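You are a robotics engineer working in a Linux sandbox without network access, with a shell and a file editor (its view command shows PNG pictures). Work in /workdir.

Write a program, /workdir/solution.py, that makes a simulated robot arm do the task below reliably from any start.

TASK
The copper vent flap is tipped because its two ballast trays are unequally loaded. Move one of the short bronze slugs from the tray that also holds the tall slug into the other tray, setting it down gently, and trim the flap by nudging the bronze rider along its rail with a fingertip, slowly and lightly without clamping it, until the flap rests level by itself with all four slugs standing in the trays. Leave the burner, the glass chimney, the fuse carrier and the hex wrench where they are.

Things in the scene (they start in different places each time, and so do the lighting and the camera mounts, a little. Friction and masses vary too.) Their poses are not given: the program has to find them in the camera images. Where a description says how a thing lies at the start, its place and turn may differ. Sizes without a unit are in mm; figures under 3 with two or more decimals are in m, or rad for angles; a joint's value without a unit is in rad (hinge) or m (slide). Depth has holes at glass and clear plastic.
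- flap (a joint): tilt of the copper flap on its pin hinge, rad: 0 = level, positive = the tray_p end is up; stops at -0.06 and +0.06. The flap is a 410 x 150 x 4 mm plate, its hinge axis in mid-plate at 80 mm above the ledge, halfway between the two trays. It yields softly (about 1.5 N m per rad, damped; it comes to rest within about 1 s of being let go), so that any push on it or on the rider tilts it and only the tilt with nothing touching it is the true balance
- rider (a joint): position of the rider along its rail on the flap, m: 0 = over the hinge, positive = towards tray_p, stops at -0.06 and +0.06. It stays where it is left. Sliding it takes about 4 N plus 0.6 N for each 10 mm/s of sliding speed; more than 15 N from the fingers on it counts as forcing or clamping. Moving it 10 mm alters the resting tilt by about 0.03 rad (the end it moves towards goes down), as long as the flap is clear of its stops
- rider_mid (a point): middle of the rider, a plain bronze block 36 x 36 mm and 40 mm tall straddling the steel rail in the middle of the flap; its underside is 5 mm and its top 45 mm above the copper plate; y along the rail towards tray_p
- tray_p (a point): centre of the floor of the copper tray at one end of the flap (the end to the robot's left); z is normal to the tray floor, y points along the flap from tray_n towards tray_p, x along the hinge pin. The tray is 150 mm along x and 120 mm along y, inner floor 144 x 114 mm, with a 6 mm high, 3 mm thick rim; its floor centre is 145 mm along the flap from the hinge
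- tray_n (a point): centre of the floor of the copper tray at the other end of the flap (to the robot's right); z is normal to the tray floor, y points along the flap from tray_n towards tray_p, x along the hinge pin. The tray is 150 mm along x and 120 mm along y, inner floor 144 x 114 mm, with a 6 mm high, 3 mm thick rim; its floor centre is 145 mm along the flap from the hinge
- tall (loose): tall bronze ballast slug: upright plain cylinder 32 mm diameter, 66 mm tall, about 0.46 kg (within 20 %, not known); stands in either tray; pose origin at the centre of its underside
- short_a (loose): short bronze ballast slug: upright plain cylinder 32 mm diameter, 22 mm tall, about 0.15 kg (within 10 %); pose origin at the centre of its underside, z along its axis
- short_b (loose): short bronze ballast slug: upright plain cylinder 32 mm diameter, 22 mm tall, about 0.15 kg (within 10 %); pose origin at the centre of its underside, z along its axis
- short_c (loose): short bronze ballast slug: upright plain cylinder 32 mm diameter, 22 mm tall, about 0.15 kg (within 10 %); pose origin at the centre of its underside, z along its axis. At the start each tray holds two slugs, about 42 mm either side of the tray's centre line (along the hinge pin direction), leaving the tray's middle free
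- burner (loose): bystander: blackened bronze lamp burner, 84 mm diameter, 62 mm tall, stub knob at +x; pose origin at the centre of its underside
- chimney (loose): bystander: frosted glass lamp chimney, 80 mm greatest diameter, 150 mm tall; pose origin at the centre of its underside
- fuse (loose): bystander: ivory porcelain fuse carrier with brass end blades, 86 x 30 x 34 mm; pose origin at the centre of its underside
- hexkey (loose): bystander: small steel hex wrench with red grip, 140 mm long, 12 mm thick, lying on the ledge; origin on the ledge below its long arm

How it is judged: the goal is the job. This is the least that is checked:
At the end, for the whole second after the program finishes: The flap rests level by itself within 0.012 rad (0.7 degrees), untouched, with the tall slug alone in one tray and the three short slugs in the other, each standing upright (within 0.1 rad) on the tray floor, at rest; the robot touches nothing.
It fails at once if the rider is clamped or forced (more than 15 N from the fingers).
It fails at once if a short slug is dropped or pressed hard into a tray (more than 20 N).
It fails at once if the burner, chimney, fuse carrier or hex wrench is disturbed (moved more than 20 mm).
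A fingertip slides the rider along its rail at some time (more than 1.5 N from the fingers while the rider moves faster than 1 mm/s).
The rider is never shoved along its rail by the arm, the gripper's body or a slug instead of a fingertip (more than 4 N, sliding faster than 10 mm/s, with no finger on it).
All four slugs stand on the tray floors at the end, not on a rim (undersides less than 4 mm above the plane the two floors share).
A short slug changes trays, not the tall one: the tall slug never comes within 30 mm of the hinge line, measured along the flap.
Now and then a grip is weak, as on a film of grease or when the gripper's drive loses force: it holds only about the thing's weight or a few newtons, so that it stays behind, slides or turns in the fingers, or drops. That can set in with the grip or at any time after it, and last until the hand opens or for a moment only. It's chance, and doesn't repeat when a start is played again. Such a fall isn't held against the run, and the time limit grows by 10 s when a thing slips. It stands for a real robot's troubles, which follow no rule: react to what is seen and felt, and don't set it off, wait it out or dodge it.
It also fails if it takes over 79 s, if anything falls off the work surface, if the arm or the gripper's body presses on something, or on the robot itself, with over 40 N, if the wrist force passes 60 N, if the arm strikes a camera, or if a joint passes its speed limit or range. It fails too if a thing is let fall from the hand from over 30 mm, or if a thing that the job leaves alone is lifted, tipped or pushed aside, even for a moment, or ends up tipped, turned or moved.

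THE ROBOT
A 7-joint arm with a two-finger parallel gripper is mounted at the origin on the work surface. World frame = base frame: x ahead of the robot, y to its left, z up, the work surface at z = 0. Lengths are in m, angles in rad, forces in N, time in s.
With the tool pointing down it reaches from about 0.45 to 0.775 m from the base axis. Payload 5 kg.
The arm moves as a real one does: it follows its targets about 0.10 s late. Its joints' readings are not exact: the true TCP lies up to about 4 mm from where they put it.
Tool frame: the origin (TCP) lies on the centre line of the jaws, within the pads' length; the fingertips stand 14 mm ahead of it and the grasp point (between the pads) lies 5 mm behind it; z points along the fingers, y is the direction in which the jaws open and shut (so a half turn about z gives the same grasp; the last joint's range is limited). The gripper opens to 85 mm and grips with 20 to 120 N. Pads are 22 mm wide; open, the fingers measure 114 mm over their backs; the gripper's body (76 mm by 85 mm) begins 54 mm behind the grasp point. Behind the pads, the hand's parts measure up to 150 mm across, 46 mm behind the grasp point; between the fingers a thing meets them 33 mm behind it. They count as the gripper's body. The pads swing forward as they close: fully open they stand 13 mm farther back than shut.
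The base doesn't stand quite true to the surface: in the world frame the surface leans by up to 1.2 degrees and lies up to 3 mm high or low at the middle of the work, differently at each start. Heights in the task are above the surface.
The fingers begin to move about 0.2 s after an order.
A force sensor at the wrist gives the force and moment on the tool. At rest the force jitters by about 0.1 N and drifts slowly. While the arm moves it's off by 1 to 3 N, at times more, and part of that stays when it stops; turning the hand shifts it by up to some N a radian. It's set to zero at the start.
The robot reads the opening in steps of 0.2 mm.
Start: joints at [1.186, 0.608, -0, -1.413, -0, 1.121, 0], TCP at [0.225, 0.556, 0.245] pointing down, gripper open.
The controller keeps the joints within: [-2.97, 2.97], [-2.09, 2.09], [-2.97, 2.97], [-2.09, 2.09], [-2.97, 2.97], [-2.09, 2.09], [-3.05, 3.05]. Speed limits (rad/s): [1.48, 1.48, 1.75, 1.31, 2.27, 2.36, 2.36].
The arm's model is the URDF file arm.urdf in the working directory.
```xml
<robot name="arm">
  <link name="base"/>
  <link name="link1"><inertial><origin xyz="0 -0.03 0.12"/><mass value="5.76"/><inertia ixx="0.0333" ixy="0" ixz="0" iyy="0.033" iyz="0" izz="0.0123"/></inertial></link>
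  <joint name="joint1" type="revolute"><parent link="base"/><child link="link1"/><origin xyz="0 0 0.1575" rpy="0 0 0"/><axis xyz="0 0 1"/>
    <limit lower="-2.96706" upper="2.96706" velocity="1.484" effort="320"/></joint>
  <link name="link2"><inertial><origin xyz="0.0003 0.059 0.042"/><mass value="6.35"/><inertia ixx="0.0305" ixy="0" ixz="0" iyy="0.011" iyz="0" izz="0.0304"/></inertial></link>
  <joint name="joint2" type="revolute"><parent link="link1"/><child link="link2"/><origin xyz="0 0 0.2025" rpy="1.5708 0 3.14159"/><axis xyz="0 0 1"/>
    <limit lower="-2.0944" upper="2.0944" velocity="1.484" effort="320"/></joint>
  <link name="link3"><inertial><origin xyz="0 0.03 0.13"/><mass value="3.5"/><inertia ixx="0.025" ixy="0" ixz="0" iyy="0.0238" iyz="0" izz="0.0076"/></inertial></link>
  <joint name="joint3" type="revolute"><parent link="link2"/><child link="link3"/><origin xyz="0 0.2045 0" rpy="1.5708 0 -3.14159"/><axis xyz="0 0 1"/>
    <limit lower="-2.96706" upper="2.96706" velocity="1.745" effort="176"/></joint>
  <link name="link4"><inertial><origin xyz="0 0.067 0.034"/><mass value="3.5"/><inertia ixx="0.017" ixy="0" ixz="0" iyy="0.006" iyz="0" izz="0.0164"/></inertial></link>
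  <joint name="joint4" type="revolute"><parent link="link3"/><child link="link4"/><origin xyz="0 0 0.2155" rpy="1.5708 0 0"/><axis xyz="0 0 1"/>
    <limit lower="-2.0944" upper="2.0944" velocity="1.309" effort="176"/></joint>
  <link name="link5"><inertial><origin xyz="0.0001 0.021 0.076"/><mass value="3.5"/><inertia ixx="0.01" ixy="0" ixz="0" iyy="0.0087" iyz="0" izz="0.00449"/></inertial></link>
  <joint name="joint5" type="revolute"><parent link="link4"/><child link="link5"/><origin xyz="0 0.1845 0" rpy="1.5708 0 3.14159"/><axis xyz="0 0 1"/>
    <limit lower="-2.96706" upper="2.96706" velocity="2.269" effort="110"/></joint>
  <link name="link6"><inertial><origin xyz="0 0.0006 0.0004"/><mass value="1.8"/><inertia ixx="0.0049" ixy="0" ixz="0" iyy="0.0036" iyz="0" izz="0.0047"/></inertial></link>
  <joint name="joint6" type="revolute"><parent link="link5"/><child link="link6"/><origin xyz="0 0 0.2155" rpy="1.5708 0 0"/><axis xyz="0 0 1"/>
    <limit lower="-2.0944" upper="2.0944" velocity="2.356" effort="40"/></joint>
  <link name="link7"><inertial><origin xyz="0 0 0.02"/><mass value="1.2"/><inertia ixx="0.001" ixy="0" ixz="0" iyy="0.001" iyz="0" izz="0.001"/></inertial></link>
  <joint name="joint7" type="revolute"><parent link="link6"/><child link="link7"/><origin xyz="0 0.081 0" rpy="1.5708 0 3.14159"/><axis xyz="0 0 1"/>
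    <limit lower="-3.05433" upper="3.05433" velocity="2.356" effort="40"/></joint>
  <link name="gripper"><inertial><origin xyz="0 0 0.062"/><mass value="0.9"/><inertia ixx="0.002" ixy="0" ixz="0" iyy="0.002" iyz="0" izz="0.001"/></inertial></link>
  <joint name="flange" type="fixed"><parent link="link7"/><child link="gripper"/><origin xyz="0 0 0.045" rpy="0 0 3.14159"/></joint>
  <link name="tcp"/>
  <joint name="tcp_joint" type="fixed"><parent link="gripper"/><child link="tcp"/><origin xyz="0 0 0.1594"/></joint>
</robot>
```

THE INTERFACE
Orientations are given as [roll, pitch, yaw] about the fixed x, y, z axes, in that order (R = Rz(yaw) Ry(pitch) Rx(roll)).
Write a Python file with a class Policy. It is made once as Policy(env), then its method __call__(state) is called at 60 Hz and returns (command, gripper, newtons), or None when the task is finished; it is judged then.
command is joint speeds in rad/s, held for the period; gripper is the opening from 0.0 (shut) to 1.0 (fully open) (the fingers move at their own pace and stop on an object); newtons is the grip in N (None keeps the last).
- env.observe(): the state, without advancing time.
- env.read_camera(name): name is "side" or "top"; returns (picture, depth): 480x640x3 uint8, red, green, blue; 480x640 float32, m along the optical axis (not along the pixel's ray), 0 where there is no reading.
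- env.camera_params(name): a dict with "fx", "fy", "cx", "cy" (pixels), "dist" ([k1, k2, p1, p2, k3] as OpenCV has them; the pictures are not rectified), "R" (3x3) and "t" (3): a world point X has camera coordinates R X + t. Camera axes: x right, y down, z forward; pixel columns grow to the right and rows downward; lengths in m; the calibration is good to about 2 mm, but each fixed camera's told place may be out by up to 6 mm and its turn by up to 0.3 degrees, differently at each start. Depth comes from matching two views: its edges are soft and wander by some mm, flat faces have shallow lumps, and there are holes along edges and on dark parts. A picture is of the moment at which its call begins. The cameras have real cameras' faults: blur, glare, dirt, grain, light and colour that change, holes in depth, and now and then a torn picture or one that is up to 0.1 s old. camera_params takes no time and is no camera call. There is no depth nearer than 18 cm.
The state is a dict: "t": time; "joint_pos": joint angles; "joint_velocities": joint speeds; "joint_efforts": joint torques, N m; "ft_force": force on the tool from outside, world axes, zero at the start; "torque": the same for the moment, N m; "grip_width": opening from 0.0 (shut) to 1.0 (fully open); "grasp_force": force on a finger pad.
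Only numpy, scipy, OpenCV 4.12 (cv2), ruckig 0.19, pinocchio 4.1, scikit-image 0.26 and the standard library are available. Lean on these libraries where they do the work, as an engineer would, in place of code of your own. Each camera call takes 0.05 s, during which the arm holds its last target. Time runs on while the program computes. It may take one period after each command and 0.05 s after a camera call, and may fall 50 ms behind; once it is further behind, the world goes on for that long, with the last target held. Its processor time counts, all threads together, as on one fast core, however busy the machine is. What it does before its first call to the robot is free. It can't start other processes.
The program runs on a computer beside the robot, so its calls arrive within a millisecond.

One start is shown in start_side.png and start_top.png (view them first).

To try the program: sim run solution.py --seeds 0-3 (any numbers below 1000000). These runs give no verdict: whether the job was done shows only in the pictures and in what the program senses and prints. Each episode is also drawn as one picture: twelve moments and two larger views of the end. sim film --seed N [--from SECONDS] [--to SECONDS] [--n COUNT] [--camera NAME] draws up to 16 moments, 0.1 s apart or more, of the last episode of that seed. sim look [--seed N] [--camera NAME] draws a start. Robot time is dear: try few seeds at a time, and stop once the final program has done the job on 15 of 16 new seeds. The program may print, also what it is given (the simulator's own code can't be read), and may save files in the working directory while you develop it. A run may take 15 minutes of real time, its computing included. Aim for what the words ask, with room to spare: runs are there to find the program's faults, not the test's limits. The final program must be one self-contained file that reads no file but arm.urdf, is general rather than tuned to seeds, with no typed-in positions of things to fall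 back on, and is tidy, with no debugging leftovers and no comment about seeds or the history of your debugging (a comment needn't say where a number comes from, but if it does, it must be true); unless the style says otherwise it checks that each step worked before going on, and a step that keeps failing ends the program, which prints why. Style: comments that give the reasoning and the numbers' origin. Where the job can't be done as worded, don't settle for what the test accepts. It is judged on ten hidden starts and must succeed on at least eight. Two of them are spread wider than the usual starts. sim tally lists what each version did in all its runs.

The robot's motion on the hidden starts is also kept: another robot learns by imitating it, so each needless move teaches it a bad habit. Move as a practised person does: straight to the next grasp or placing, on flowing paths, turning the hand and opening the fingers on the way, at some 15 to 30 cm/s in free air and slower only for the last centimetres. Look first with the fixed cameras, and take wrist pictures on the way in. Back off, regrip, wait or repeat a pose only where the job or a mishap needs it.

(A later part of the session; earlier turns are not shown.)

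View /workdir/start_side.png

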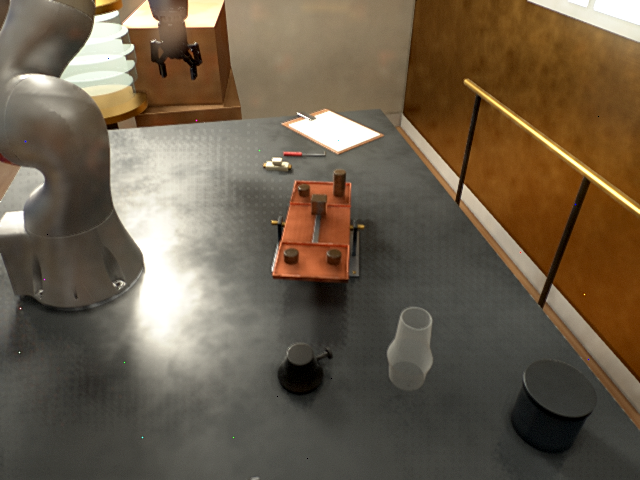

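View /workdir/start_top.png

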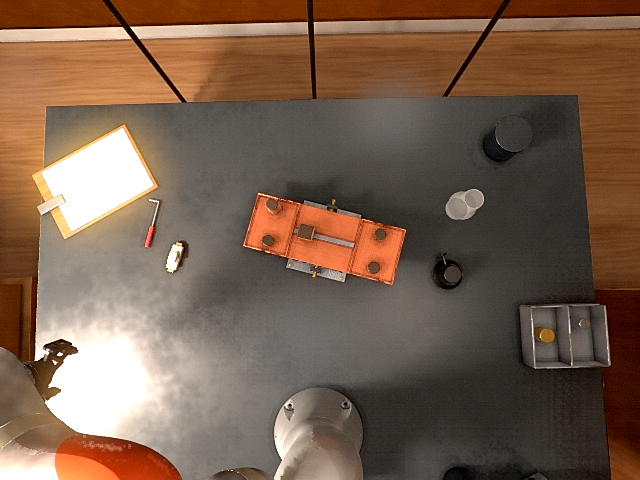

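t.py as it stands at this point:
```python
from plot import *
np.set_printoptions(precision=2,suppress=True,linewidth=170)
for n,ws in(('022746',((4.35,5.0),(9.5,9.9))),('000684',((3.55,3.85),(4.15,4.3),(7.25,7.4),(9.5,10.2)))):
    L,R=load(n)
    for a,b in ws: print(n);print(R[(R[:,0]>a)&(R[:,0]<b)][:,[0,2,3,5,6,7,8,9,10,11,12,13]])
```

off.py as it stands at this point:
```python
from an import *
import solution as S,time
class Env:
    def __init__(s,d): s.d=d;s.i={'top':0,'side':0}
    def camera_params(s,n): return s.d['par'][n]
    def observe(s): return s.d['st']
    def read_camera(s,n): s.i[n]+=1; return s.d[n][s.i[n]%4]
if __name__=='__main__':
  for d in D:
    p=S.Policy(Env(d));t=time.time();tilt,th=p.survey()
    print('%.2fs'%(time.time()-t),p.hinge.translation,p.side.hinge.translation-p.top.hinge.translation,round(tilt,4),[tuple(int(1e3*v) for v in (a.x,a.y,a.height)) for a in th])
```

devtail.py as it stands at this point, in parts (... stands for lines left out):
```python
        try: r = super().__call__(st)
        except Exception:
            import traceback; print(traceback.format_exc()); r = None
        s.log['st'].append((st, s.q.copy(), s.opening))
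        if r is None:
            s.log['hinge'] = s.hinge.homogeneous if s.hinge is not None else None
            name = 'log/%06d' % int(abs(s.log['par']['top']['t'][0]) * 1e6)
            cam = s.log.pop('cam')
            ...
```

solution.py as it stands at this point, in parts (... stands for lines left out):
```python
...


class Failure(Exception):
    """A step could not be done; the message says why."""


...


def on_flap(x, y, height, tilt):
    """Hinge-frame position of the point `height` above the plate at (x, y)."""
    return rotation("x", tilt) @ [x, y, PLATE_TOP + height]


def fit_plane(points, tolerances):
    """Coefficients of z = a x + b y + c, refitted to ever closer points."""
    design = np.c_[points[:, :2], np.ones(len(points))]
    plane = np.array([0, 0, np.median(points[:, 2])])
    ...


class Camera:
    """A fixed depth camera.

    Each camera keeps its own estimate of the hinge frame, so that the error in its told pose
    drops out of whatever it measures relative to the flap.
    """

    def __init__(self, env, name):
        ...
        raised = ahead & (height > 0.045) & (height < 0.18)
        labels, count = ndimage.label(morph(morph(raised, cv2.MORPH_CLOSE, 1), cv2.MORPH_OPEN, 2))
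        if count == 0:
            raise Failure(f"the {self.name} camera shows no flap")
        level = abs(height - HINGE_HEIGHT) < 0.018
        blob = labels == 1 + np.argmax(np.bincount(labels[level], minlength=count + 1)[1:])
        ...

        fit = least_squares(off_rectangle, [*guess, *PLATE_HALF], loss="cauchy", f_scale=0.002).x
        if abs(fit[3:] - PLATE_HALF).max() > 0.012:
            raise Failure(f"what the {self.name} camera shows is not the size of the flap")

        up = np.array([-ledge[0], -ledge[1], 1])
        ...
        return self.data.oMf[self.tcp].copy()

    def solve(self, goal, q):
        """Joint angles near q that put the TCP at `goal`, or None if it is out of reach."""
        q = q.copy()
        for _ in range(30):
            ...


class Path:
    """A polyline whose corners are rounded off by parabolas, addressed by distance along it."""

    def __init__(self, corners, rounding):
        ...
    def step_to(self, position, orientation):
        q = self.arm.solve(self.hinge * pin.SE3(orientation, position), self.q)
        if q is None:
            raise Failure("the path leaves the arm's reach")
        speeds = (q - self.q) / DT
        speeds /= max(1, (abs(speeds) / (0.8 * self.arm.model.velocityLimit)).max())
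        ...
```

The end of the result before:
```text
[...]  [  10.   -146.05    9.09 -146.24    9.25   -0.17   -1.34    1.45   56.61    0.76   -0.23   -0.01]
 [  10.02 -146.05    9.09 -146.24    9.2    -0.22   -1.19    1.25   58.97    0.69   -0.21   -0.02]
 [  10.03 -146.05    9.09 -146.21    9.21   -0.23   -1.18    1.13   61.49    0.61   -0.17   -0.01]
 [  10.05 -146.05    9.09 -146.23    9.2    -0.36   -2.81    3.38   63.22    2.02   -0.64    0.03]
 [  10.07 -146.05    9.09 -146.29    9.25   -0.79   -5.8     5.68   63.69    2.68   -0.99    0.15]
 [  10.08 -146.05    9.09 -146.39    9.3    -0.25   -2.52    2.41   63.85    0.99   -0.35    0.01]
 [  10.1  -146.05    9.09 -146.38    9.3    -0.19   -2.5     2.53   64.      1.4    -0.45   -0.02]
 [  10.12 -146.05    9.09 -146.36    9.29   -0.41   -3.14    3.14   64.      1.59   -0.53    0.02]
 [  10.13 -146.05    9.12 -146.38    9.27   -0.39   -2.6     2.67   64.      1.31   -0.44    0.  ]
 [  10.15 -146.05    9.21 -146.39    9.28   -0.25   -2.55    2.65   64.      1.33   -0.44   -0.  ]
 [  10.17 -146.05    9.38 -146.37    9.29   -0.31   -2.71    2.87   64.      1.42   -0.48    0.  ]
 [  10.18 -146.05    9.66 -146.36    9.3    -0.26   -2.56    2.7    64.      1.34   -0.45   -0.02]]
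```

```bash
cd /workdir; cat > rep.py <<'E'
import pickle,numpy as np,solution as S,cv2,sys
np.set_printoptions(precision=4,suppress=True,linewidth=170)
class Env:
    def __init__(s,n):
        s.n=n;s.L=pickle.load(open(f'log/{n}.pkl','rb'));s.i=0
    def camera_params(s,n): return s.L['par'][n]
    def observe(s): return s.L['st'][0][0]
    def frame(s,i): return np.load(f'log/{s.n}_{i:02d}.npy').astype('f4')/2e4
    def read_camera(s,n):
        assert s.L['cam'][s.i][1]==n; s.i+=1; return None,s.frame(s.i-1)
E
cat > t.py <<'E'
from rep import *
T=[]
for n in('022746','000684'):
    e=Env(n);p=S.Policy(e);p.survey();row=[]
    for i,(t,c) in enumerate(e.L['cam']):
        y,z=getattr(p,c).plate_samples(e.frame(i))
        print('%.2f %4s n=%d/%d  %.4f'%(t,c,(y<0).sum(),(y>0).sum(),y@z/(y@y)),np.polyfit(y,z,1),end='\n' if c=='side' else '  |  ')
    T.append(np.hstack([cv2.imread(f'log/{n}_{i:02d}.jpg')[60:380,120:520] for i in(6,7,22,23)]))
cv2.imwrite('z.png',np.vstack(T))
E
python3 t.py
```

View /workdir/z.png

```text
0.06  top n=2165/1882  0.0598 [0.0599 0.0003]  |  0.11 side n=1760/978  0.0633 [ 0.0633 -0.    ]
0.16  top n=2119/1908  0.0562 [ 0.0562 -0.0002]  |  0.21 side n=1810/950  0.0621 [0.0627 0.0002]
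0.26  top n=2178/1909  0.0581 [ 0.0581 -0.0002]  |  0.31 side n=1769/943  0.0637 [ 0.0632 -0.0001]
11.76  top n=1454/69  -0.0612 [-0.0627 -0.0003]  |  11.81 side n=1489/622  -0.0676 [-0.0665  0.0002]
11.86  top n=1417/56  -0.0605 [-0.0615 -0.0002]  |  11.91 side n=1519/643  -0.0615 [-0.0588  0.0005]
11.96  top n=1406/60  -0.0594 [-0.064  -0.0008]  |  12.01 side n=1561/683  -0.0629 [-0.0611  0.0004]
12.06  top n=1413/60  -0.0633 [-0.0683 -0.0008]  |  12.11 side n=1531/570  -0.0699 [-0.0608  0.0016]
16.48  top n=704/382  -0.0316 [-0.0313  0.0002]  |  16.52 side n=1609/545  -0.0337 [-0.0279  0.0011]
16.57  top n=663/361  -0.0285 [-0.0287 -0.0001]  |  16.62 side n=1829/577  -0.0342 [-0.0281  0.0011]
16.68  top n=696/363  -0.0318 [-0.0314  0.0002]  |  16.73 side n=1767/518  -0.0311 [-0.0297  0.0002]
16.77  top n=664/384  -0.0305 [-0.0305 -0.    ]  |  16.82 side n=1738/501  -0.0341 [-0.0292  0.0009]
19.26  top n=477/526  0.0040 [ 0.004  -0.0006]  |  19.31 side n=1557/484  0.0072 [0.0122 0.0009]
19.36  top n=480/526  0.0024 [ 0.0023 -0.0003]  |  19.41 side n=1612/561  0.0010 [0.0011 0.    ]
19.46  top n=494/492  0.0009 [0.0009 0.0001]  |  19.51 side n=1794/512  -0.0006 [0.0038 0.0008]
19.56  top n=465/476  0.0028 [0.0028 0.0001]  |  19.61 side n=1689/548  0.0087 [0.0134 0.0009]
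20.66  top n=344/355  0.0009 [ 0.0008 -0.0003]  |  20.71 side n=1544/669  0.0031 [0.004  0.0002]
20.76  top n=338/436  0.0011 [ 0.0012 -0.0006]  |  20.81 side n=1642/651  0.0045 [0.0058 0.0003]
20.86  top n=358/428  0.0007 [0.0007 0.0001]  |  20.91 side n=1751/676  0.0034 [ 0.0026 -0.0002]
20.96  top n=366/475  0.0021 [ 0.0022 -0.0002]  |  21.01 side n=1671/617  0.0008 [0.0048 0.0008]
0.00  top n=1867/1562  -0.0554 [-0.0554 -0.    ]  |  0.05 side n=1596/844  -0.0584 [-0.0567  0.0005]
0.10  top n=1962/1699  -0.0562 [-0.0563 -0.0003]  |  0.15 side n=1478/820  -0.0636 [-0.063   0.0002]
0.20  top n=1813/1606  -0.0545 [-0.0545 -0.0001]  |  0.25 side n=1627/853  -0.0598 [-0.0583  0.0004]
12.27  top n=751/37  -0.0552 [-0.0562 -0.0002]  |  12.32 side n=1416/979  -0.0598 [-0.0578  0.0012]
12.37  top n=770/39  -0.0545 [-0.0562 -0.0003]  |  12.42 side n=1412/1008  -0.0627 [-0.0619  0.0005]
12.47  top n=758/44  -0.0539 [-0.0545 -0.0001]  |  12.52 side n=1415/1001  -0.0611 [-0.0605  0.0003]
12.57  top n=753/43  -0.0538 [-0.057  -0.0006]  |  12.62 side n=1408/984  -0.0622 [-0.0616  0.0004]
17.08  top n=308/448  -0.0478 [-0.0471 -0.0009]  |  17.13 side n=1379/929  -0.0538 [-0.0529  0.0006]
17.18  top n=347/433  -0.0440 [-0.0437 -0.0009]  |  17.23 side n=1350/909  -0.0507 [-0.0491  0.0012]
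17.28  top n=305/469  -0.0489 [-0.0486 -0.0002]  |  17.33 side n=1388/945  -0.0498 [-0.0489  0.0007]
17.38  top n=320/478  -0.0476 [-0.0469 -0.0008]  |  17.43 side n=1376/940  -0.0533 [-0.0532  0.0001]
20.15  top n=109/770  0.0060 [ 0.0084 -0.0005]  |  20.20 side n=1376/1016  -0.0016 [-0.0015  0.0001]
20.25  top n=100/773  -0.0014 [ 0.0025 -0.0009]  |  20.30 side n=1355/1044  0.0010 [0.0016 0.0007]
20.35  top n=109/780  0.0024 [ 0.0075 -0.0012]  |  20.40 side n=1400/955  -0.0056 [-0.0055  0.0001]
20.45  top n=133/746  0.0030 [ 0.0063 -0.0008]  |  20.50 side n=1399/1025  -0.0011 [-0.0006  0.0004]
21.55  top n=69/621  -0.0016 [ 0.0013 -0.0006]  |  21.60 side n=1465/1104  0.0020 [0.0021 0.0001]
21.65  top n=74/631  -0.0002 [ 0.0002 -0.0001]  |  21.70 side n=1493/1000  0.0039 [0.0041 0.0001]
21.75  top n=62/622  0.0003 [ 0.0069 -0.0014]  |  21.80 side n=1422/1054  -0.0026 [-0.0023  0.0003]
21.85  top n=72/651  -0.0058 [-0.0026 -0.0007]  |  21.90 side n=1465/1113  -0.0041 [-0.0044 -0.0004]
```

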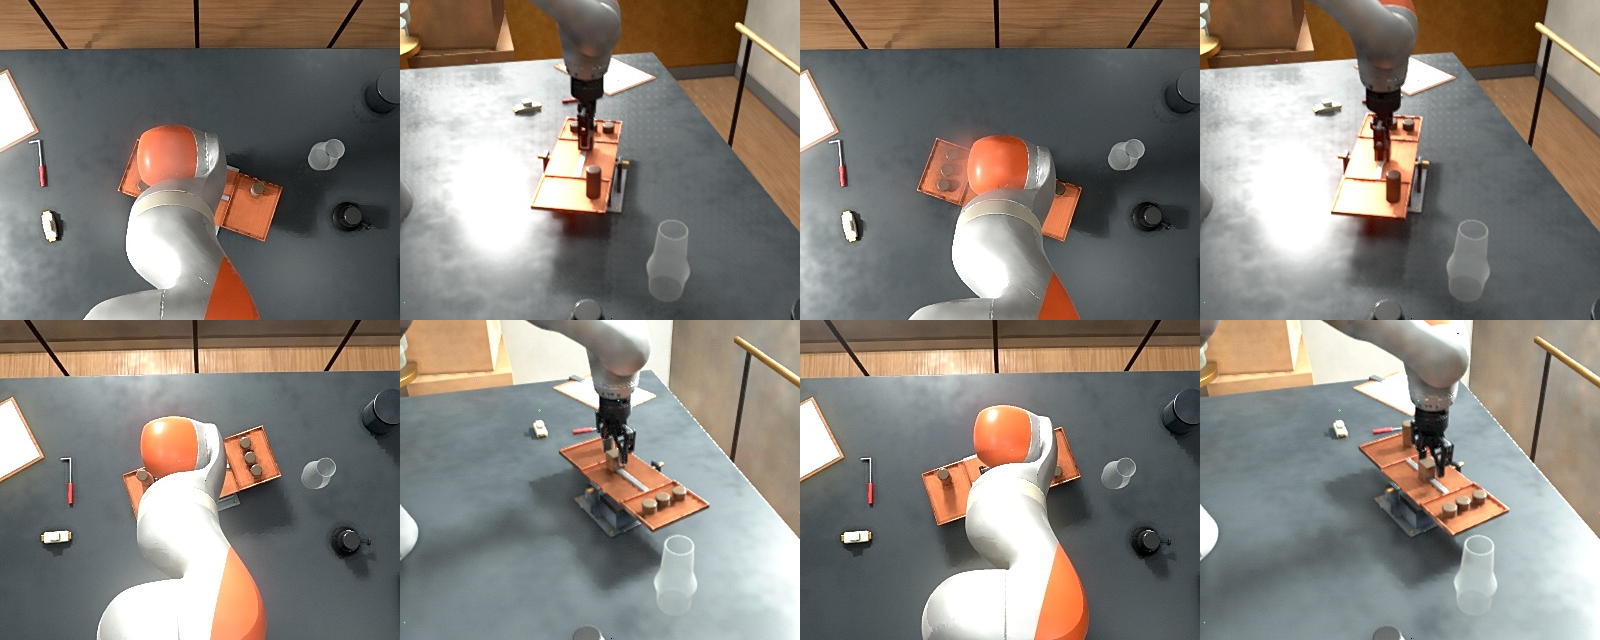

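```bash
cd /workdir; cat > solution.py <<'E'
"""Balance the vent flap: move one short slug across, then trim the flap with the rider.

1. Find the flap, the slugs and the rider with the two fixed cameras.  Only depth is used,
   because glare can wash the colours out completely.
2. Carry the short slug from beside the tall one to the middle of the other tray, and lower it
   until the wrist feels the tray take its weight.
3. Lower the open hand around the rider.  The jaws stay 28 mm wider than the rider, so only one
   fingertip can touch it at a time.  Push, let go, read the resting tilt, push again as needed.

Positions are kept in the hinge frame: origin in the middle of the hinge axis, x along the pin,
y along the level flap towards tray_p, z normal to the ledge.  Units are m, rad, N and s.
"""
import os
from dataclasses import dataclass

import cv2
import numpy as np
import pinocchio as pin
from ruckig import InputParameter, Ruckig, Trajectory
from scipy import ndimage
from scipy.optimize import least_squares
from scipy.spatial.transform import Rotation

DT = 1 / 60

# From the task description.
HINGE_HEIGHT = 0.080
PLATE_HALF = np.array([0.075, 0.205])
PLATE_TOP = 0.002                          # the hinge axis lies in the middle of the 4 mm plate
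TILT_STOP = 0.06
TRAY_Y = 0.145
TRAY_FLOOR_HALF = np.array([0.072, 0.057])
SLUG_RADIUS = 0.016
SHORT_HEIGHT, RIDER_TOP, TALL_HEIGHT = 0.022, 0.045, 0.066
SHORT_MASS, TALL_MASS = 0.15, 0.46
RIDER_HALF = 0.018
RIDER_STOP = 0.06
TILT_PER_METRE = 3.0                       # 0.03 rad for 10 mm of rider travel
RIDER_MASS = 1.5 * TILT_PER_METRE / 9.81   # follows from the hinge's 1.5 N m per rad
FULL_OPENING = 0.085
ARM_LAG = 0.10

# Free motion.  The carry is the gentler one, so as not to shake a slug out of a poor grip.
FREE_SPEED, CARRY_SPEED = 0.30, 0.20
ACCELERATION, JERK = 0.8, 6.0

# Moving the slug.  Cameras and arm together place the hand to within about 8 mm sideways and
# 5 mm in height; the clearances below are sized for that.
GRIP_FORCE = 20.0        # the least there is: closing also presses the slug into its tray
PICK_OPENING = 0.060     # 14 mm either side of the slug, and still inside the tray's rim
TIP_ABOVE_FLOOR = 0.007  # leaves 15 mm of pad on the slug
CARRY_HEIGHT = 0.040     # over the other short slugs (22 mm) in a fully raised tray (9 mm)
SLIDE_ALLOWANCE = 0.013  # how far a slug can sink in the fingers and still be held
TOUCH_SPEED = 0.006      # a tray on its stop is hard: meeting it at 10 mm/s measured 20 to 25 N

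# Trimming.
RIDER_OPENING = 0.064    # 14 mm either side of the rider
PUSH_HEIGHT = 0.027      # fingertip above the hinge: over the rims at full tilt, 20 mm on the rider
PUSH_SPEED = 0.015       # 4.9 N along the rail, some 7 N with the pad's friction; 15 N is forcing
PUSH_FORCE_LIMIT = 11.0
LEVEL_ENOUGH = 0.0045    # the job allows 0.012, and a reading is good to about 0.002
NEAR_STOP = 0.055        # a reading beyond this cannot be told from the flap lying on its stop

TRIES = 4


class Failure(Exception):
    """A step could not be done; the message says why."""


@dataclass
class Thing:
    """Something that stands on the plate: its place on the flap and the height of its top."""
    x: float
    y: float
    height: float

    def distance(self, other):
        return np.hypot(self.x - other.x, self.y - other.y)

    def is_about(self, height, tolerance=0.009):
        return abs(self.height - height) < tolerance

    def stands_in_tray(self, side):
        """True for an upright short slug on the floor of the tray at the end `side` (+1 or -1)."""
        room = TRAY_FLOOR_HALF - SLUG_RADIUS - np.abs([self.x, self.y - side * TRAY_Y])
        return room.min() > 0 and self.is_about(SHORT_HEIGHT, 0.005)


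def rotation(axis, angle):
    return Rotation.from_euler(axis, angle).as_matrix()


def on_flap(x, y, height, tilt):
    """Hinge-frame position of the point `height` above the plate at (x, y)."""
    return rotation("x", tilt) @ [x, y, PLATE_TOP + height]


# ---------------------------------------------- Seeing ------------------------------------------

def morph(mask, operation, radius):
    disc = cv2.getStructuringElement(cv2.MORPH_ELLIPSE, (2 * radius + 1,) * 2)
    return cv2.morphologyEx(mask.astype(np.uint8), operation, disc) > 0


def blur_within(image, mask, sigma):
    """Gaussian blur that draws only on the pixels in `mask`, and fades to zero far from them."""
    weight = ndimage.gaussian_filter(mask.astype(float), sigma)
    return ndimage.gaussian_filter(np.where(mask, image, 0), sigma) / np.maximum(weight, 0.02)


def fit_plane(points, tolerances):
    """Coefficients of z = a x + b y + c, refitted to ever closer points."""
    if len(points) < 200:
        raise Failure("too little depth to fit a plane to")
    design = np.c_[points[:, :2], np.ones(len(points))]
    plane = np.array([0, 0, np.median(points[:, 2])])
    for tolerance in tolerances:
        near = abs(design @ plane - points[:, 2]) < tolerance
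        plane = np.linalg.lstsq(design[near], points[near, 2], rcond=None)[0]
    return plane


def mean_depth(frames):
    """Average of depth frames, NaN where none of them has a reading."""
    count = sum((frame > 0).astype(np.float32) for frame in frames)
    return sum(frames) / np.where(count > 0, count, np.nan)


class Camera:
    """A fixed depth camera.

    Each camera keeps its own estimate of the hinge frame, so that the error in its told pose
    drops out of whatever it measures relative to the flap.
    """

    def __init__(self, env, name, weight):
        self.env, self.name, self.weight = env, name, weight
        told = env.camera_params(name)
        matrix = np.array([[told["fx"], 0, told["cx"]], [0, told["fy"], told["cy"]], [0, 0, 1]])
        pixels = np.dstack(np.meshgrid(np.arange(640.0), np.arange(480.0))).reshape(-1, 1, 2)
        rays = cv2.undistortPoints(pixels, matrix, np.asarray(told["dist"])).reshape(480, 640, 2)
        self.world_rays = (np.dstack([rays, np.ones((480, 640))]) @ told["R"]).astype(np.float32)
        self.world_origin = -np.asarray(told["R"]).T @ told["t"]
        self.depth = None                                      # the latest, averaged, picture
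        self.hinge = self.window = self.rays = self.origin = None
        self.bias = 0.0

    def read(self):
        return self.env.read_camera(self.name)[1]

    def find_flap(self, guess=None):
        """Set the hinge frame from the ledge's plane and the plate's outline; return x, y, yaw."""
        points = self.world_origin + self.world_rays * self.depth[..., None]
        x, y, z = points.transpose(2, 0, 1)
        ahead = (x > 0.25) & (np.hypot(x, y) < 0.95)
        ledge = fit_plane(points[ahead & (abs(z) < 0.03)][::5], (0.02, 0.008, 0.004, 0.004))
        height = z - ledge[0] * x - ledge[1] * y - ledge[2]

        # The flap is the raised blob with the most area at the hinge's height.  Cutting at half
        # that height puts the outline in the middle of the depth's soft edge.
        raised = ahead & (height > 0.045) & (height < 0.18)
        labels, count = ndimage.label(morph(morph(raised, cv2.MORPH_CLOSE, 1), cv2.MORPH_OPEN, 2))
        if count == 0:
            raise Failure(f"the {self.name} camera shows no flap")
        area = np.bincount(labels[abs(height - HINGE_HEIGHT) < 0.018], minlength=count + 1)
        blob = ndimage.binary_fill_holes(labels == 1 + np.argmax(area[1:]))
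        plate = fit_plane(points[morph(blob, cv2.MORPH_ERODE, 4) & np.isfinite(z)],
                          (0.02, 0.01, 0.006, 0.004, 0.003))

        def onto_plate(mask):
            """Where the pixels' rays meet the plate; depth itself is unreliable at an edge."""
            normal, rays = np.array([-plate[0], -plate[1], 1]), self.world_rays[mask]
            along = (plate[2] + 0.002 - self.world_origin @ normal) / (rays @ normal)
            return (self.world_origin + rays * along[:, None])[:, :2]

        if guess is None:
            body = onto_plate(blob)
            long_axis = np.linalg.eigh(np.cov(body.T))[1][:, 1]
            guess = [*body.mean(axis=0), np.arctan(-long_axis[0] / long_axis[1])]
        outline = onto_plate(blob & ~morph(blob, cv2.MORPH_ERODE, 1))

        def off_rectangle(p):
            return (abs((outline - p[:2]) @ rotation("z", p[2])[:2, :2]) - p[3:]).max(axis=1)

        # The robust loss discounts the hinge posts and whatever juts out in perspective.
        fit = least_squares(off_rectangle, [*guess, *PLATE_HALF], loss="cauchy", f_scale=0.002).x
        if abs(fit[3:] - PLATE_HALF).max() > 0.008:
            raise Failure(f"what the {self.name} camera shows is not the size of the flap")

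        up = np.array([-ledge[0], -ledge[1], 1])
        up /= np.linalg.norm(up)
        across = np.cross([-np.sin(fit[2]), np.cos(fit[2]), 0], up)
        across /= np.linalg.norm(across)
        centre = np.array([*fit[:2], ledge @ [*fit[:2], 1] + HINGE_HEIGHT])
        self.hinge = pin.SE3(np.c_[across, np.cross(up, across), up], centre)

        rows, columns = np.nonzero(blob)
        self.window = np.s_[max(rows.min() - 30, 0):rows.max() + 30,
                            max(columns.min() - 30, 0):columns.max() + 30]
        self.rays = self.world_rays[self.window] @ self.hinge.rotation
        self.origin = self.hinge.actInv(self.world_origin)
        return fit[:3]

    def surface(self, tilt=0.0):
        """Images of x, y and the height above the plate, for a flap at `tilt`."""
        points = (self.origin + self.rays * self.depth[self.window][..., None]) @ rotation("x", tilt)
        return points[..., 0], points[..., 1], points[..., 2] - PLATE_TOP - self.bias

    def bare_plate(self):
        """Images of y and z over the level plate, and the mask of the pixels that show bare plate."""
        x, y, z = self.surface()
        inside = (abs(x) < 0.064) & (abs(y) < 0.192) & (abs(z) < 0.02)   # clear of the outer rims
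        tilts = np.linspace(-0.07, 0.07, 29)
        votes = np.exp(-((z[inside] - tilts[:, None] * y[inside]) / 0.003) ** 2).sum(axis=1)
        off = abs(z - tilts[np.argmax(votes)] * y)
        # Slugs, rider and arm bleed some 3 pixels into the plate around them.
        foreign = morph(off > 0.006, cv2.MORPH_OPEN, 1) | morph(np.isnan(z), cv2.MORPH_OPEN, 1)
        rail = (abs(x) < 0.013) & (abs(y) < 0.09)
        inner_rims = abs(abs(y) - 0.087) < 0.009
        return y, z, inside & (off < 0.007) & ~(morph(foreign, cv2.MORPH_DILATE, 3) | rail | inner_rims)

    def learn_bias(self, true_tilt):
        """Remember the depth's lasting lumps: they are worth up to 0.005 rad of false tilt."""
        y, z, bare = self.bare_plate()
        self.bias = blur_within(z - true_tilt * y, bare, 5)

    def things(self, tilt):
        """The things on the plate that are in clear view, found by their flat tops, highest first."""
        x, y, z = self.surface(tilt)
        # The arm's soft edge passes through every height, so keep well away from it.
        hidden = morph(morph(z > 0.09, cv2.MORPH_OPEN, 1), cv2.MORPH_DILATE, 5)
        raised = morph((z > 0.011) & (abs(x) < 0.08) & (abs(y) < 0.21) & ~hidden, cv2.MORPH_OPEN, 1)
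        smooth = blur_within(z, raised, 1.5)
        unclear = hidden | morph(np.isnan(z), cv2.MORPH_OPEN, 1)
        found = []
        while raised.sum() > 20:
            peak = np.unravel_index(np.argmax(np.where(raised, smooth, 0)), z.shape)
            centre = x[peak], y[peak]
            for _ in range(4):                                 # mean shift onto the top's middle
                around = raised & (np.hypot(x - centre[0], y - centre[1]) < 0.021)
                height = np.percentile(z[around], 90)
                top = around & (z > height - 0.009)
                centre = x[top].mean(), y[top].mean()
            if top.sum() >= 25 and height > 0.016:
                if (morph(top, cv2.MORPH_DILATE, 1) & unclear).sum() < 0.12 * top.sum():
                    found.append(Thing(*centre, height))
            skirt = 0.032 if abs(height - RIDER_TOP) < 0.009 else 0.023
            raised &= np.hypot(x - centre[0], y - centre[1]) > skirt
            raised[peak] = False
            raised = morph(raised, cv2.MORPH_OPEN, 1)
        return found


class Eyes:
    """Both cameras together.  A camera call stops the arm, so they are used only while it rests."""

    def __init__(self, env):
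        # The side camera's lumps are coarser, so each of its pixels tells less.
        self.top, self.side = Camera(env, "top", 1.0), Camera(env, "side", 0.35)
        self.cameras = [self.top, self.side]

    def look(self, frames=4):
        pictures = [[camera.read() for camera in self.cameras] for _ in range(frames)]
        for camera, depths in zip(self.cameras, zip(*pictures)):
            camera.depth = mean_depth(depths)

    def find_hinge(self):
        """The hinge frame in the world: the cameras err independently, so their mean is best."""
        self.cameras = [self.top, self.side]
        self.look()
        self.top.bias = self.side.bias = 0.0
        from_top = self.top.find_flap()
        try:
            agree = abs(self.side.find_flap(from_top) - from_top)[:2].max() < 0.025
        except Failure:                                        # glare or the chimney is in the way
            agree = False
        if not agree:
            self.cameras = [self.top]
        hinge = pin.SE3.Interpolate(self.top.hinge, self.cameras[-1].hinge, 0.5)

        # The ledge is within 3 mm of z = 0 in the middle of the arm's reach, which is about as
        # good as what the cameras say: go half way.
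        centre = hinge.translation.copy()
        ledge_there = centre[2] - HINGE_HEIGHT + hinge.rotation[:2, 2] @ (centre[:2] - [0.6, 0])
        centre[2] -= ledge_there / 2

        # The uneven load lays the flap on a stop, which is a known tilt to calibrate against.
        tilt = self.tilt()
        for camera in self.cameras:
            camera.learn_bias(np.sign(tilt) * TILT_STOP if abs(tilt) > NEAR_STOP else tilt)
        return pin.SE3(hinge.rotation, centre)

    def tilt(self):
        """Least-squares slope of the bare plate about the hinge, in the latest pictures."""
        moment = inertia = 0.0
        for camera in self.cameras:
            y, z, bare = camera.bare_plate()
            moment += camera.weight * y[bare] @ z[bare]
            inertia += camera.weight * y[bare] @ y[bare]
        if inertia < 200 * TRAY_Y ** 2:
            raise Failure("too little of the flap is in view to read its tilt")
        return moment / inertia

    def things(self, tilt):
        """What the top camera sees on the plate, and from the side whatever it cannot see."""
        found = []
        for camera in self.cameras:
            found += [new for new in camera.things(tilt) if all(new.distance(old) > 0.027 for old in found)]
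        return found


# ---------------------------------------------- Moving ------------------------------------------

class Arm:
    """Kinematics.  Joint 3 is left at zero, which keeps the elbow up and the solution unique."""
    MOVING = [0, 1, 3, 4, 5, 6]

    def __init__(self):
        beside = os.path.join(os.path.dirname(os.path.abspath(__file__)), "arm.urdf")
        self.model = pin.buildModelFromUrdf(beside if os.path.exists(beside) else "arm.urdf")
        self.data = self.model.createData()
        self.tcp = self.model.getFrameId("tcp")

    def pose(self, q):
        pin.framesForwardKinematics(self.model, self.data, q)
        return self.data.oMf[self.tcp].copy()

    def solve(self, goal, q, margin=0.01):
        """Joint angles near q that put the TCP at `goal`, or None if it is out of reach."""
        q = q.copy()
        for _ in range(30):
            error = pin.log6(self.pose(q).actInv(goal)).vector
            if np.linalg.norm(error) < 1e-6:
                return q if np.all(abs(q) < self.model.upperPositionLimit - margin) else None
            jacobian = pin.computeFrameJacobian(self.model, self.data, q, self.tcp)
            step = np.linalg.solve(jacobian[:, self.MOVING], error)
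            q[self.MOVING] += step * min(1, 0.4 / abs(step).max())
        return None


class Path:
    """A polyline whose corners are rounded off by parabolas, addressed by distance along it."""

    def __init__(self, corners, rounding):
        corners = np.array(corners, float)
        points, s = [corners[0]], np.linspace(0, 1, 40)[:, None]
        for before, corner, after, cut in zip(corners, corners[1:], corners[2:], rounding):
            a, b = (corner + (end - corner) * min(0.5, cut / (np.linalg.norm(end - corner) + 1e-9))
                    for end in (before, after))
            points.extend((1 - s) ** 2 * a + 2 * s * (1 - s) * corner + s ** 2 * b)
        self.points = np.array([*points, corners[-1]])
        self.distance = np.r_[0, np.cumsum(np.linalg.norm(np.diff(self.points, axis=0), axis=1))]
        self.length = self.distance[-1]

    def at(self, distance):
        return np.array([np.interp(distance, self.distance, axis) for axis in self.points.T])


def progress(length, speed, slow_zones):
    """Jerk-limited distance covered at each tick.

    `slow_zones` holds pairs of (distance before the end, speed from there on), farthest first.
    """
    ends = [length - before for before, _ in slow_zones] + [length]
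    speeds = [speed] + [slower for _, slower in slow_zones] + [0.0]
    request, samples, time = InputParameter(1), [], DT
    request.current_position, request.current_velocity = [0.0], [0.0]
    request.max_acceleration, request.max_jerk = [ACCELERATION], [JERK]
    for end, top_speed, end_speed in zip(ends, speeds, speeds[1:]):
        request.target_position, request.target_velocity = [end], [end_speed]
        request.max_velocity = [top_speed]
        trajectory = Trajectory(1)
        Ruckig(1).calculate(request, trajectory)
        while time < trajectory.duration:
            samples.append(trajectory.at_time(time)[0][0])
            time += DT
        time -= trajectory.duration
        request.current_position, request.current_velocity = [end], [end_speed]
    return [*samples, length]


def tip_reach(opening):
    """How far the fingertips stand ahead of the TCP: 14 mm shut, 13 mm less when fully open.

    They swing on an arc, so most of the difference comes near full opening.
    """
    return 0.014 - 0.013 * (opening / FULL_OPENING) ** 2.5


def hand_down(tilt=0.0, yaw=0.0, lean=0.0):
    """Tool orientation square to a flap at `tilt`; at yaw 0 the jaws open along the flap.

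    `lean` turns the hand about the line of the jaws, which does not change a grasp.
    """
    return rotation("x", tilt) @ Rotation.from_euler("xyz", [np.pi, lean, yaw]).as_matrix()


class Robot:
    """The arm and gripper.  Its motions are generators of one set of joint speeds per tick."""

    def __init__(self, arm, state):
        self.arm, self.state = arm, state
        self.q = np.array(state["joint_pos"], float)           # the joint target commanded so far
        self.speeds = np.zeros(7)
        self.opening = FULL_OPENING
        self.hinge = None

    def hand(self):
        """The TCP's target pose in the hinge frame."""
        return self.hinge.actInv(self.arm.pose(self.q))

    def force(self):
        return self.hinge.rotation.T @ self.state["ft_force"]

    def width(self):
        return self.state["grip_width"] * FULL_OPENING

    def holds_slug(self):
        return abs(self.width() - 2 * SLUG_RADIUS) < 0.007

    def reaches(self, position, orientation):
        goal = self.hinge * pin.SE3(orientation, np.array(position))
        return self.arm.solve(goal, self.q, margin=0.04) is not None

    def command(self, speeds):
        self.speeds = speeds / max(1, (abs(speeds) / (0.8 * self.arm.model.velocityLimit)).max())
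        self.q = self.q + self.speeds * DT
        return self.speeds

    def wait(self, seconds, until=lambda: False):
        """Hold still; return whether `until` came true in time."""
        for _ in range(round(seconds / DT)):
            if until():
                return True
            yield self.command(np.zeros(7))
        return until()

    def move(self, corners, rounding=(), orientation=None, speed=FREE_SPEED, slow_zones=(),
             turn=(0.0, 0.8), stop=lambda remaining: False):
        """Flow through the corners, turning the hand during the share `turn` of the way.

        Returns True, with the arm still moving, as soon as `stop(distance remaining)` is true.
        """
        start = self.hand()
        path = Path([start.translation, *corners], rounding)
        swing = np.zeros(3) if orientation is None else pin.log3(start.rotation.T @ orientation)
        for distance in progress(path.length, speed, slow_zones):
            if stop(path.length - distance):
                return True
            share = np.interp(distance, np.multiply(turn, path.length), (0, 1))
            turned = start.rotation @ pin.exp3(share * share * (3 - 2 * share) * swing)
            q = self.arm.solve(self.hinge * pin.SE3(turned, path.at(distance)), self.q)
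            if q is None:
                raise Failure("the path leaves the arm's reach")
            yield self.command((q - self.q) / DT)
        return False

    def brake(self):
        """Come smoothly to rest in free air."""
        speeds = self.speeds
        for share in np.linspace(1, 0, 10)[1:]:
            yield self.command(share * speeds)

    def give_way(self):
        """Stop at a contact.  The target is 0.1 s ahead of the arm, so take it back to the arm."""
        back = (self.state["joint_pos"] - self.q) / (2 * DT)
        for _ in range(2):
            yield self.command(back)

    def bumps(self, within):
        """A stop test for the last stretch `within` of a descent that should meet nothing."""
        before = self.force()[2]
        return lambda remaining: remaining < within and self.force()[2] - before > 7.0


class Touchdown:
    """Feels the tray take a slug that is being lowered.

    At a steady creep the wrist force is good to about 0.3 N, enough to notice the slug's 1.5 N
    go.  The reading with the hand empty says where to expect that, but it drifts when the arm
    moves, so it is only trusted within limits set by the readings during the creep itself.
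    """

    def __init__(self, empty):
        self.empty, self.readings = empty, []

    def felt(self, force):
        self.readings.append(force)
        steady = self.readings[round(2 * ARM_LAG / DT):]       # skip the arm's slowing down
        if len(steady) < 4:
            return force > self.empty + 4.0
        hanging = np.median(steady[:30])
        threshold = np.clip(self.empty + 0.4, hanging + 1.3, hanging + 2.6)
        return np.mean(steady[-3:]) > threshold or force > threshold + 1.0


# ---------------------------------------------- The job -----------------------------------------

class Policy:
    def __init__(self, env):
        arm = Arm()
        self.eyes = Eyes(env)
        self.robot = Robot(arm, env.observe())
        self.tilt = None                       # the latest reading
        self.side = None                       # +1 if the slug goes to tray_p, -1 if to tray_n
        self.slug = self.tall = self.rider = self.pair = None
        self.job = self.run()

    def __call__(self, state):
        self.robot.state = state
        try:
            speeds = next(self.job)
        except StopIteration:
            return None
        except Failure as failure:
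            print(f"Giving up: {failure}.")
            return None
        return speeds, self.robot.opening / FULL_OPENING, GRIP_FORCE

    def run(self):
        self.survey()
        for _ in range(TRIES):
            yield from self.transfer()
            confirmed = yield from self.trim()
            # Leave upwards; if the arm has hidden the slug so far, to where it no longer does.
            yield from self.withdraw(uncover=None if confirmed else self.slug.y)
            if not (confirmed or self.spot_slug()):
                yield from self.search_slug()
            # This last reading checks one that was already accepted, so it allows for their noise.
            if self.slug.stands_in_tray(self.side) and abs(self.tilt) < LEVEL_ENOUGH + 0.003:
                print(f"Done: the flap rests at {self.tilt:+.4f} rad.")
                return
        raise Failure("the flap does not stay level with the slug in its new tray")

    # ---- Looking ----

    def survey(self):
        """Find the flap and tell the five things on it apart by height and place."""
        for _ in range(TRIES):
            try:
                self.robot.hinge = self.eyes.find_hinge()
                self.tilt = self.eyes.tilt()
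                return self.identify(self.eyes.things(self.tilt))
            except Failure as failure:
                reason = failure
        raise reason

    def identify(self, things):
        in_trays = [thing for thing in things if abs(thing.y) > TRAY_Y - TRAY_FLOOR_HALF[1]]
        riders = [thing for thing in things if thing.is_about(RIDER_TOP) and abs(thing.y) < 0.07]
        talls = [thing for thing in in_trays if thing.is_about(TALL_HEIGHT)]
        if len(riders) != 1 or len(talls) != 1:
            raise Failure("the rider and the tall slug cannot be made out")
        self.rider, self.tall, self.side = riders[0], talls[0], -np.sign(talls[0].y)
        shorts = [thing for thing in in_trays if thing.is_about(SHORT_HEIGHT)]
        self.pair = [short for short in shorts if short.y * self.side > 0]
        if len(shorts) != 3 or len(self.pair) != 2:
            raise Failure("the three short slugs cannot be made out")
        self.slug = next(short for short in shorts if short.y * self.side < 0)

    def look(self):
        self.eyes.look()
        self.tilt = self.eyes.tilt()

    def spot_slug(self):
        """Pick out the travelling slug in the latest pictures: it is the thing in a new place."""
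        known = [self.tall, self.rider, *self.pair]
        new = [thing for thing in self.eyes.things(self.tilt)
               if all(thing.distance(old) > 0.027 for old in known)]
        if new:
            self.slug = min(new, key=self.slug.distance)
        return bool(new)

    def search_slug(self):
        """Uncover the flap where the slug was last known to be, then each half in turn."""
        for y in (self.slug.y, 0.1 * self.side, -0.1 * self.side):
            yield from self.withdraw(uncover=y)
            if self.spot_slug():
                return
        raise Failure("the slug has slipped out of the hand and is nowhere on the flap")

    def withdraw(self, uncover=None):
        """Rise clear of the flap, aside if the flap at y = `uncover` has to be seen, and look."""
        robot = self.robot
        here = robot.hand().translation
        if uncover is None:
            corners = [[*here[:2], max(here[2], RIDER_TOP + 0.04)]]
        else:
            # The wrist, 0.4 m over the fingers, hides about 0.15 m either side of its shadow.
            camera, z = self.eyes.top.origin, TALL_HEIGHT + 0.05
            shrink = 1 - (z + 0.4) / camera[2]
            limits = camera[1] + (uncover + np.array([-0.22, 0.22]) - camera[1]) * shrink
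            y = min(limits, key=lambda y: abs(y - here[1]) + abs(y)) if limits[0] < here[1] < limits[1] \
                else here[1]
            corners = [[*here[:2], z], [0, y, z]]
        if np.linalg.norm(corners[-1] - here) > 0.002:
            yield from robot.move(corners, [0.025])
        yield from robot.wait(ARM_LAG)
        self.look()

    # ---- Moving the slug ----

    def transfer(self):
        """Get the slug standing in the other tray, fetching it again if the grip fails."""
        for _ in range(TRIES):
            if self.slug.stands_in_tray(self.side):
                return
            if self.slug.height > SHORT_HEIGHT + 0.007:
                raise Failure("the slug has fallen over")
            if (yield from self.pick_and_place()):
                return
            self.robot.opening = PICK_OPENING
            yield from self.search_slug()
        if not self.slug.stands_in_tray(self.side):
            raise Failure("the slug keeps slipping out of the hand")

    def balance_point(self, slug):
        """Where the rider would level the flap if the slugs had their nominal masses."""
        shorts = sum(short.y for short in (*self.pair, slug))
        return -(TALL_MASS * self.tall.y + SHORT_MASS * shorts) / RIDER_MASS

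    def jaw_direction(self):
        """The yaw nearest to zero at which the open fingers have room around the slug."""
        def room(yaw):
            gaps = []
            for other in (self.tall, self.rider, *self.pair):
                x, y, _ = abs(np.array([other.x - self.slug.x, other.y - self.slug.y, 0]) @ rotation("z", yaw))
                # Beside a higher thing it is the wider linkage above the pads that has to fit.
                half = (0.011, 0.045) if other.is_about(SHORT_HEIGHT) else (0.020, 0.065)
                radius = RIDER_HALF * 1.3 if other is self.rider else SLUG_RADIUS
                gaps.append(np.hypot(max(x - half[0], 0), max(y - half[1], 0)) - radius)
            return min(*gaps, 0.010) - 0.001 * abs(yaw)
        return max(np.radians(np.arange(-90, 91, 15)), key=room)

    def way_to(self, goal):
        """Corners and roundings from the hand's place to `goal`, coming down on it from above."""
        robot = self.robot
        here = robot.hand().translation
        if np.linalg.norm(goal - here) < 0.35:
            return [[*goal[:2], max(here[2], TALL_HEIGHT + 0.05)], goal], [0.04]
        # From afar a straight line would pass too near the base: bow it out into an arc.
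        above = goal + [0, 0, 0.11]
        ends = np.array([robot.hinge.act(point) for point in (here, above)])
        middle = ends.mean(axis=0)
        middle[:2] *= 1.08 * np.linalg.norm(ends[:, :2], axis=1).mean() / np.linalg.norm(middle[:2])
        return [robot.hinge.actInv(middle), above, goal], [0.3, 0.07]

    def carry_route(self, grasp, spot, grip):
        """Corners from the grasp to above the spot; `grip` is the TCP's height over the slug's foot."""
        slug, side = self.slug, self.side
        if slug.x * self.tall.x < 0 and abs(slug.x) > 0.03 and (self.rider.y - slug.y) * side > 0.07:
            # Pass beside the rider rather than over it, so that the slug is never far up.
            z = PLATE_TOP + CARRY_HEIGHT + grip
            lane = np.sign(slug.x) * (RIDER_HALF + SLUG_RADIUS + 0.014)
            beside = [[lane, self.rider.y + way * 0.06, z] for way in (-side, side)]
            return [[*grasp[:2], z], *beside, [*spot[:2], z]], [0.02, 0.03, 0.03, 0.014]
        z = PLATE_TOP + TALL_HEIGHT + 0.015 + grip
        return [[*grasp[:2], z], [*spot[:2], z]], [0.02, 0.03]

    def pick_and_place(self):
        """One try at moving the slug.  False if it was not caught or got lost on the way."""
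        robot, slug, side = self.robot, self.slug, self.side
        # Outside a tray the fingertips may have a rim or the rail under them.
        tip_height = TIP_ABOVE_FLOOR if slug.stands_in_tray(-side) else TIP_ABOVE_FLOOR + 0.003
        grip = tip_height + tip_reach(2 * SLUG_RADIUS)
        grasp = on_flap(slug.x, slug.y, grip, self.tilt)
        yaw = self.jaw_direction()

        # The slug's TCP height when it stands in the tray with that end on its upper or lower stop.
        spot = Thing(np.mean([short.x for short in self.pair]), side * TRAY_Y, SHORT_HEIGHT)
        highest, lowest = (on_flap(spot.x, spot.y, grip, way * TILT_STOP) for way in (side, -side))
        route, rounding = self.carry_route(grasp, lowest, grip)
        end = lowest - [0, 0, 0.005]
        end_tilt = np.clip(TILT_PER_METRE * (self.balance_point(spot) - self.rider.y), -TILT_STOP, TILT_STOP)

        # At the edge of the arm's reach, lean the hand; the same lean throughout keeps the slug upright.
        for lean in (0, 0.06, -0.06, 0.12, -0.12, 0.2, -0.2):
            if robot.reaches(grasp, hand_down(self.tilt, yaw, lean)) and \
                    all(robot.reaches(point, hand_down(end_tilt, 0, lean)) for point in (*route[1:], end)):
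                break
        else:
            raise Failure("the slug or its tray is out of reach")

        robot.opening = PICK_OPENING
        if (yield from robot.move(*self.way_to(grasp), hand_down(self.tilt, yaw, lean),
                                  slow_zones=[(0.015, 0.05)], stop=robot.bumps(0.02))):
            yield from robot.give_way()
            return False
        robot.opening = 0.0
        yield from robot.wait(0.2)                             # the fingers have yet to move
        touchdown = Touchdown(empty=robot.force()[2])
        yield from robot.wait(0.8, until=lambda: robot.state["grasp_force"] > GRIP_FORCE / 2)
        if not robot.holds_slug():
            return False

        # Creep from where the slug can first meet the tray, which gives way softly, and slower
        # still from where it can first find the tray on its lower stop.
        soft, hard = (level[2] + SLIDE_ALLOWANCE - end[2] for level in (highest, lowest))
        touched = False

        def arrived_or_lost(remaining):
            nonlocal touched
            touched = remaining < soft and touchdown.felt(robot.force()[2])
            return touched or not robot.holds_slug()

        yield from robot.move([*route, end], rounding, hand_down(end_tilt, 0, lean), CARRY_SPEED,
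                              [(soft, 0.025), (hard, TOUCH_SPEED)], (0.1, 0.8), arrived_or_lost)
        if not robot.holds_slug():
            self.slug = Thing(*robot.hand().translation[:2], SHORT_HEIGHT)
            robot.opening = PICK_OPENING
            yield from robot.brake()
            return False
        if touched:
            yield from robot.give_way()
        robot.opening = RIDER_OPENING
        if not (yield from robot.wait(1.0, until=lambda: robot.width() > 2 * SLUG_RADIUS + 0.008)):
            raise Failure("the fingers do not open")
        self.slug = spot
        return True

    # ---- Trimming ----

    def straddle_rider(self):
        """Bring the open hand down with a finger either side of the rider."""
        robot = self.robot
        robot.opening = RIDER_OPENING
        goal = np.array([0, self.rider.y, PUSH_HEIGHT + tip_reach(RIDER_OPENING)])
        lean = next((lean for lean in (0, 0.06, -0.06, 0.12, -0.12) if all(
            robot.reaches([0, y, goal[2]], hand_down(lean=lean)) for y in (-RIDER_STOP, RIDER_STOP))), None)
        if lean is None:
            raise Failure("the rider is out of reach")
        here = robot.hand().translation
        z = max(here[2], RIDER_TOP + 0.035)
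        if (yield from robot.move([[*here[:2], z], [*goal[:2], z], goal], [0.03, 0.03], hand_down(lean=lean),
                                  CARRY_SPEED, [(0.015, 0.05)], stop=robot.bumps(0.02))):
            yield from robot.give_way()
            yield from self.withdraw()
            raise Failure("a finger came down on the rider instead of beside it")
        yield from robot.wait(ARM_LAG)

    def push_rider(self, goal):
        """Slide the rider to y = `goal` with the fingertip behind it, then let go of it."""
        robot, way = self.robot, np.sign(goal - self.rider.y)
        x, _, z = robot.hand().translation
        # The hand leads the rider by the slack between the jaws, and by as much again as the
        # rider leans away while the push tips the flap over.
        lead = way * (robot.width() / 2 - RIDER_HALF + PUSH_HEIGHT * TILT_STOP)
        # Until the fingertip can be near the rider there is no need to be slow.
        free = (self.rider.y + lead - robot.hand().translation[1]) * way - 0.012
        slow_zones = [(abs(goal - self.rider.y) + 0.012, PUSH_SPEED)] if free > 0.005 else []
        rest = robot.force()
        blocked = yield from robot.move([[x, goal + lead, z]], speed=0.04 if slow_zones else PUSH_SPEED,
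                                        slow_zones=slow_zones,
                                        stop=lambda _: np.linalg.norm(robot.force() - rest) > PUSH_FORCE_LIMIT)
        yield from robot.give_way() if blocked else robot.wait(ARM_LAG)
        y = robot.hand().translation[1]
        self.rider.y = y - lead
        # Swinging from stop to stop brings the rider's top edge back by 4.5 mm.
        yield from robot.move([[x, y - way * 0.008, z]], speed=0.04)

    def trim(self):
        """Level the flap.  Returns whether the slug was seen standing in its tray meanwhile."""
        yield from self.straddle_rider()
        confirmed = False
        for _ in range(2 * TRIES):
            self.look()
            if not confirmed and self.spot_slug():
                confirmed = self.slug.stands_in_tray(self.side)
                if not confirmed:
                    return False
            if abs(self.tilt) < LEVEL_ENOUGH:
                return confirmed
            shift = self.tilt / TILT_PER_METRE
            if abs(self.tilt) > NEAR_STOP:
                # On a stop the tilt says only that 20 mm or more are needed.  Go by the nominal
                # masses, a little short so that the same finger can usually finish the job.
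                way = np.sign(self.tilt)
                shift = way * max(0.028, way * (self.balance_point(self.slug) - self.rider.y) - 0.005)
            goal = np.clip(self.rider.y + shift, 0.008 - RIDER_STOP, RIDER_STOP - 0.008)
            if abs(goal - self.rider.y) < 0.0005:
                break
            yield from self.push_rider(goal)
            yield from self.robot.wait(0.8)                    # with the backing off, 1 s to settle
        yield from self.withdraw()
        raise Failure(f"the rider does not level the flap, which rests at {self.tilt:+.3f} rad")
E
python3 - <<'E'
s=open('/workdir/devtail.py').read()
s=s.replace("s.q.copy(), s.opening","s.robot.q.copy(), s.robot.opening").replace("s.hinge.homogeneous if s.hinge is","s.robot.hinge.homogeneous if s.robot.hinge is")
s+='''    def look(s):
        super().look(); print('look %.1f tilt %.4f rider %.4f' % (s.robot.state['t'], s.tilt, s.rider.y))
    def spot_slug(s):
        r = super().spot_slug(); print('  spot', r, '%.3f %.3f %.4f' % (s.slug.x, s.slug.y, s.slug.height)); return r
    def pick_and_place(s):
        r = yield from super().pick_and_place()
        print('pnp', r, 'side', s.side, 't %.1f' % s.robot.state['t'], (s.robot.hand().translation * 1e3).round(1), s.robot.hinge.translation.round(3), len(s.eyes.cameras)); return r
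'''
open('/workdir/devtail.py','w').write(s)
E
cat > t.py <<'E'
from off import *
f=lambda th:[tuple(int(round(1e3*v)) for v in (a.x,a.y,a.height)) for a in th]
for d in D:
    p=S.Policy(Env(d));t=time.time();p.survey()
    print('%.2fs'%(time.time()-t),len(p.eyes.cameras),round(p.tilt,4),f(p.eyes.top.things(p.tilt)));print('          side ',f(p.eyes.side.things(p.tilt)))
E
OMP_NUM_THREADS=1 python3 t.py
```

```text
0.16s 2 0.0599 [(42, -144, 64), (-4, 47, 47), (-41, 144, 23), (-45, -143, 22), (45, 147, 22)]
          side  [(42, -148, 65), (0, 40, 46), (-44, -143, 23), (-38, 141, 20), (43, 147, 20)]
0.14s 2 -0.0601 [(40, 142, 65), (-1, 46, 46), (39, -142, 23), (-39, 144, 23), (-42, -144, 22)]
          side  [(39, 139, 63), (-3, 41, 42), (38, -142, 22), (-42, -148, 21), (-40, 146, 19)]
0.13s 2 0.06 [(38, -142, 68), (1, 50, 46), (39, 145, 24), (-42, 146, 22), (-41, -141, 23)]
          side  [(37, -146, 63), (-3, 42, 44), (38, 141, 23), (-43, -143, 22), (-44, 143, 22)]
0.14s 2 -0.0601 [(42, 141, 66), (-2, 51, 43), (-37, -142, 23), (-39, 142, 23), (40, -142, 21)]
          side  [(41, 140, 63), (1, 48, 44), (-38, -143, 24), (39, -142, 22), (-40, 140, 22)]
0.13s 2 0.0598 [(37, -144, 65), (0, 46, 43), (-39, -141, 24), (-39, 144, 22), (37, 143, 21)]
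          side  [(36, -152, 65), (-1, 41, 43), (-39, -141, 24), (-38, 142, 22), (40, 140, 21)]
0.14s 2 0.0599 [(40, -146, 65), (-2, 49, 46), (43, 146, 25), (-39, -144, 23), (-41, 143, 21)]
          side  [(41, -150, 67), (1, 44, 42), (-42, 139, 23), (-41, -147, 23), (44, 145, 20)]
0.14s 2 0.06 [(43, -143, 68), (-1, 42, 46), (44, 146, 23), (-43, 147, 21), (-39, -144, 21)]
          side  [(41, -146, 64), (0, 39, 42), (-45, 149, 21), (-40, -142, 18), (45, 149, 17)]
0.14s 2 -0.0602 [(40, 144, 67), (-1, 49, 44), (-40, 141, 23), (46, -144, 22), (-42, -145, 22)]
          side  [(39, 144, 63), (0, 48, 41), (44, -140, 21), (-42, -144, 20), (-46, 143, 19)]
0.14s 2 0.0601 [(39, -149, 66), (1, 47, 45), (-44, -147, 24), (42, 139, 24), (-44, 142, 21)]
          side  [(39, -151, 63), (-1, 40, 44), (-45, -143, 23), (43, 137, 20), (-43, 143, 20)]
0.15s 2 0.0599 [(44, -148, 68), (-2, 51, 46), (-43, 142, 23), (43, 148, 22), (-39, -142, 22)]
          side  [(42, -151, 66), (-3, 46, 43), (-41, -142, 21), (43, 148, 20), (-42, 143, 20)]
0.14s 2 -0.0599 [(38, 141, 67), (-1, 51, 44), (-41, -141, 24), (-42, 143, 24), (44, -143, 24)]
          side  [(43, 136, 60), (2, 43, 44), (43, -148, 22), (-43, -143, 20), (-40, 144, 19)]
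0.14s 2 -0.0601 [(40, 144, 65), (0, 46, 44), (41, -144, 23), (-44, -147, 22), (-43, 143, 20)]
          side  [(41, 143, 65), (1, 39, 41), (-45, -149, 21), (-45, 145, 22), (38, -147, 20)]
```

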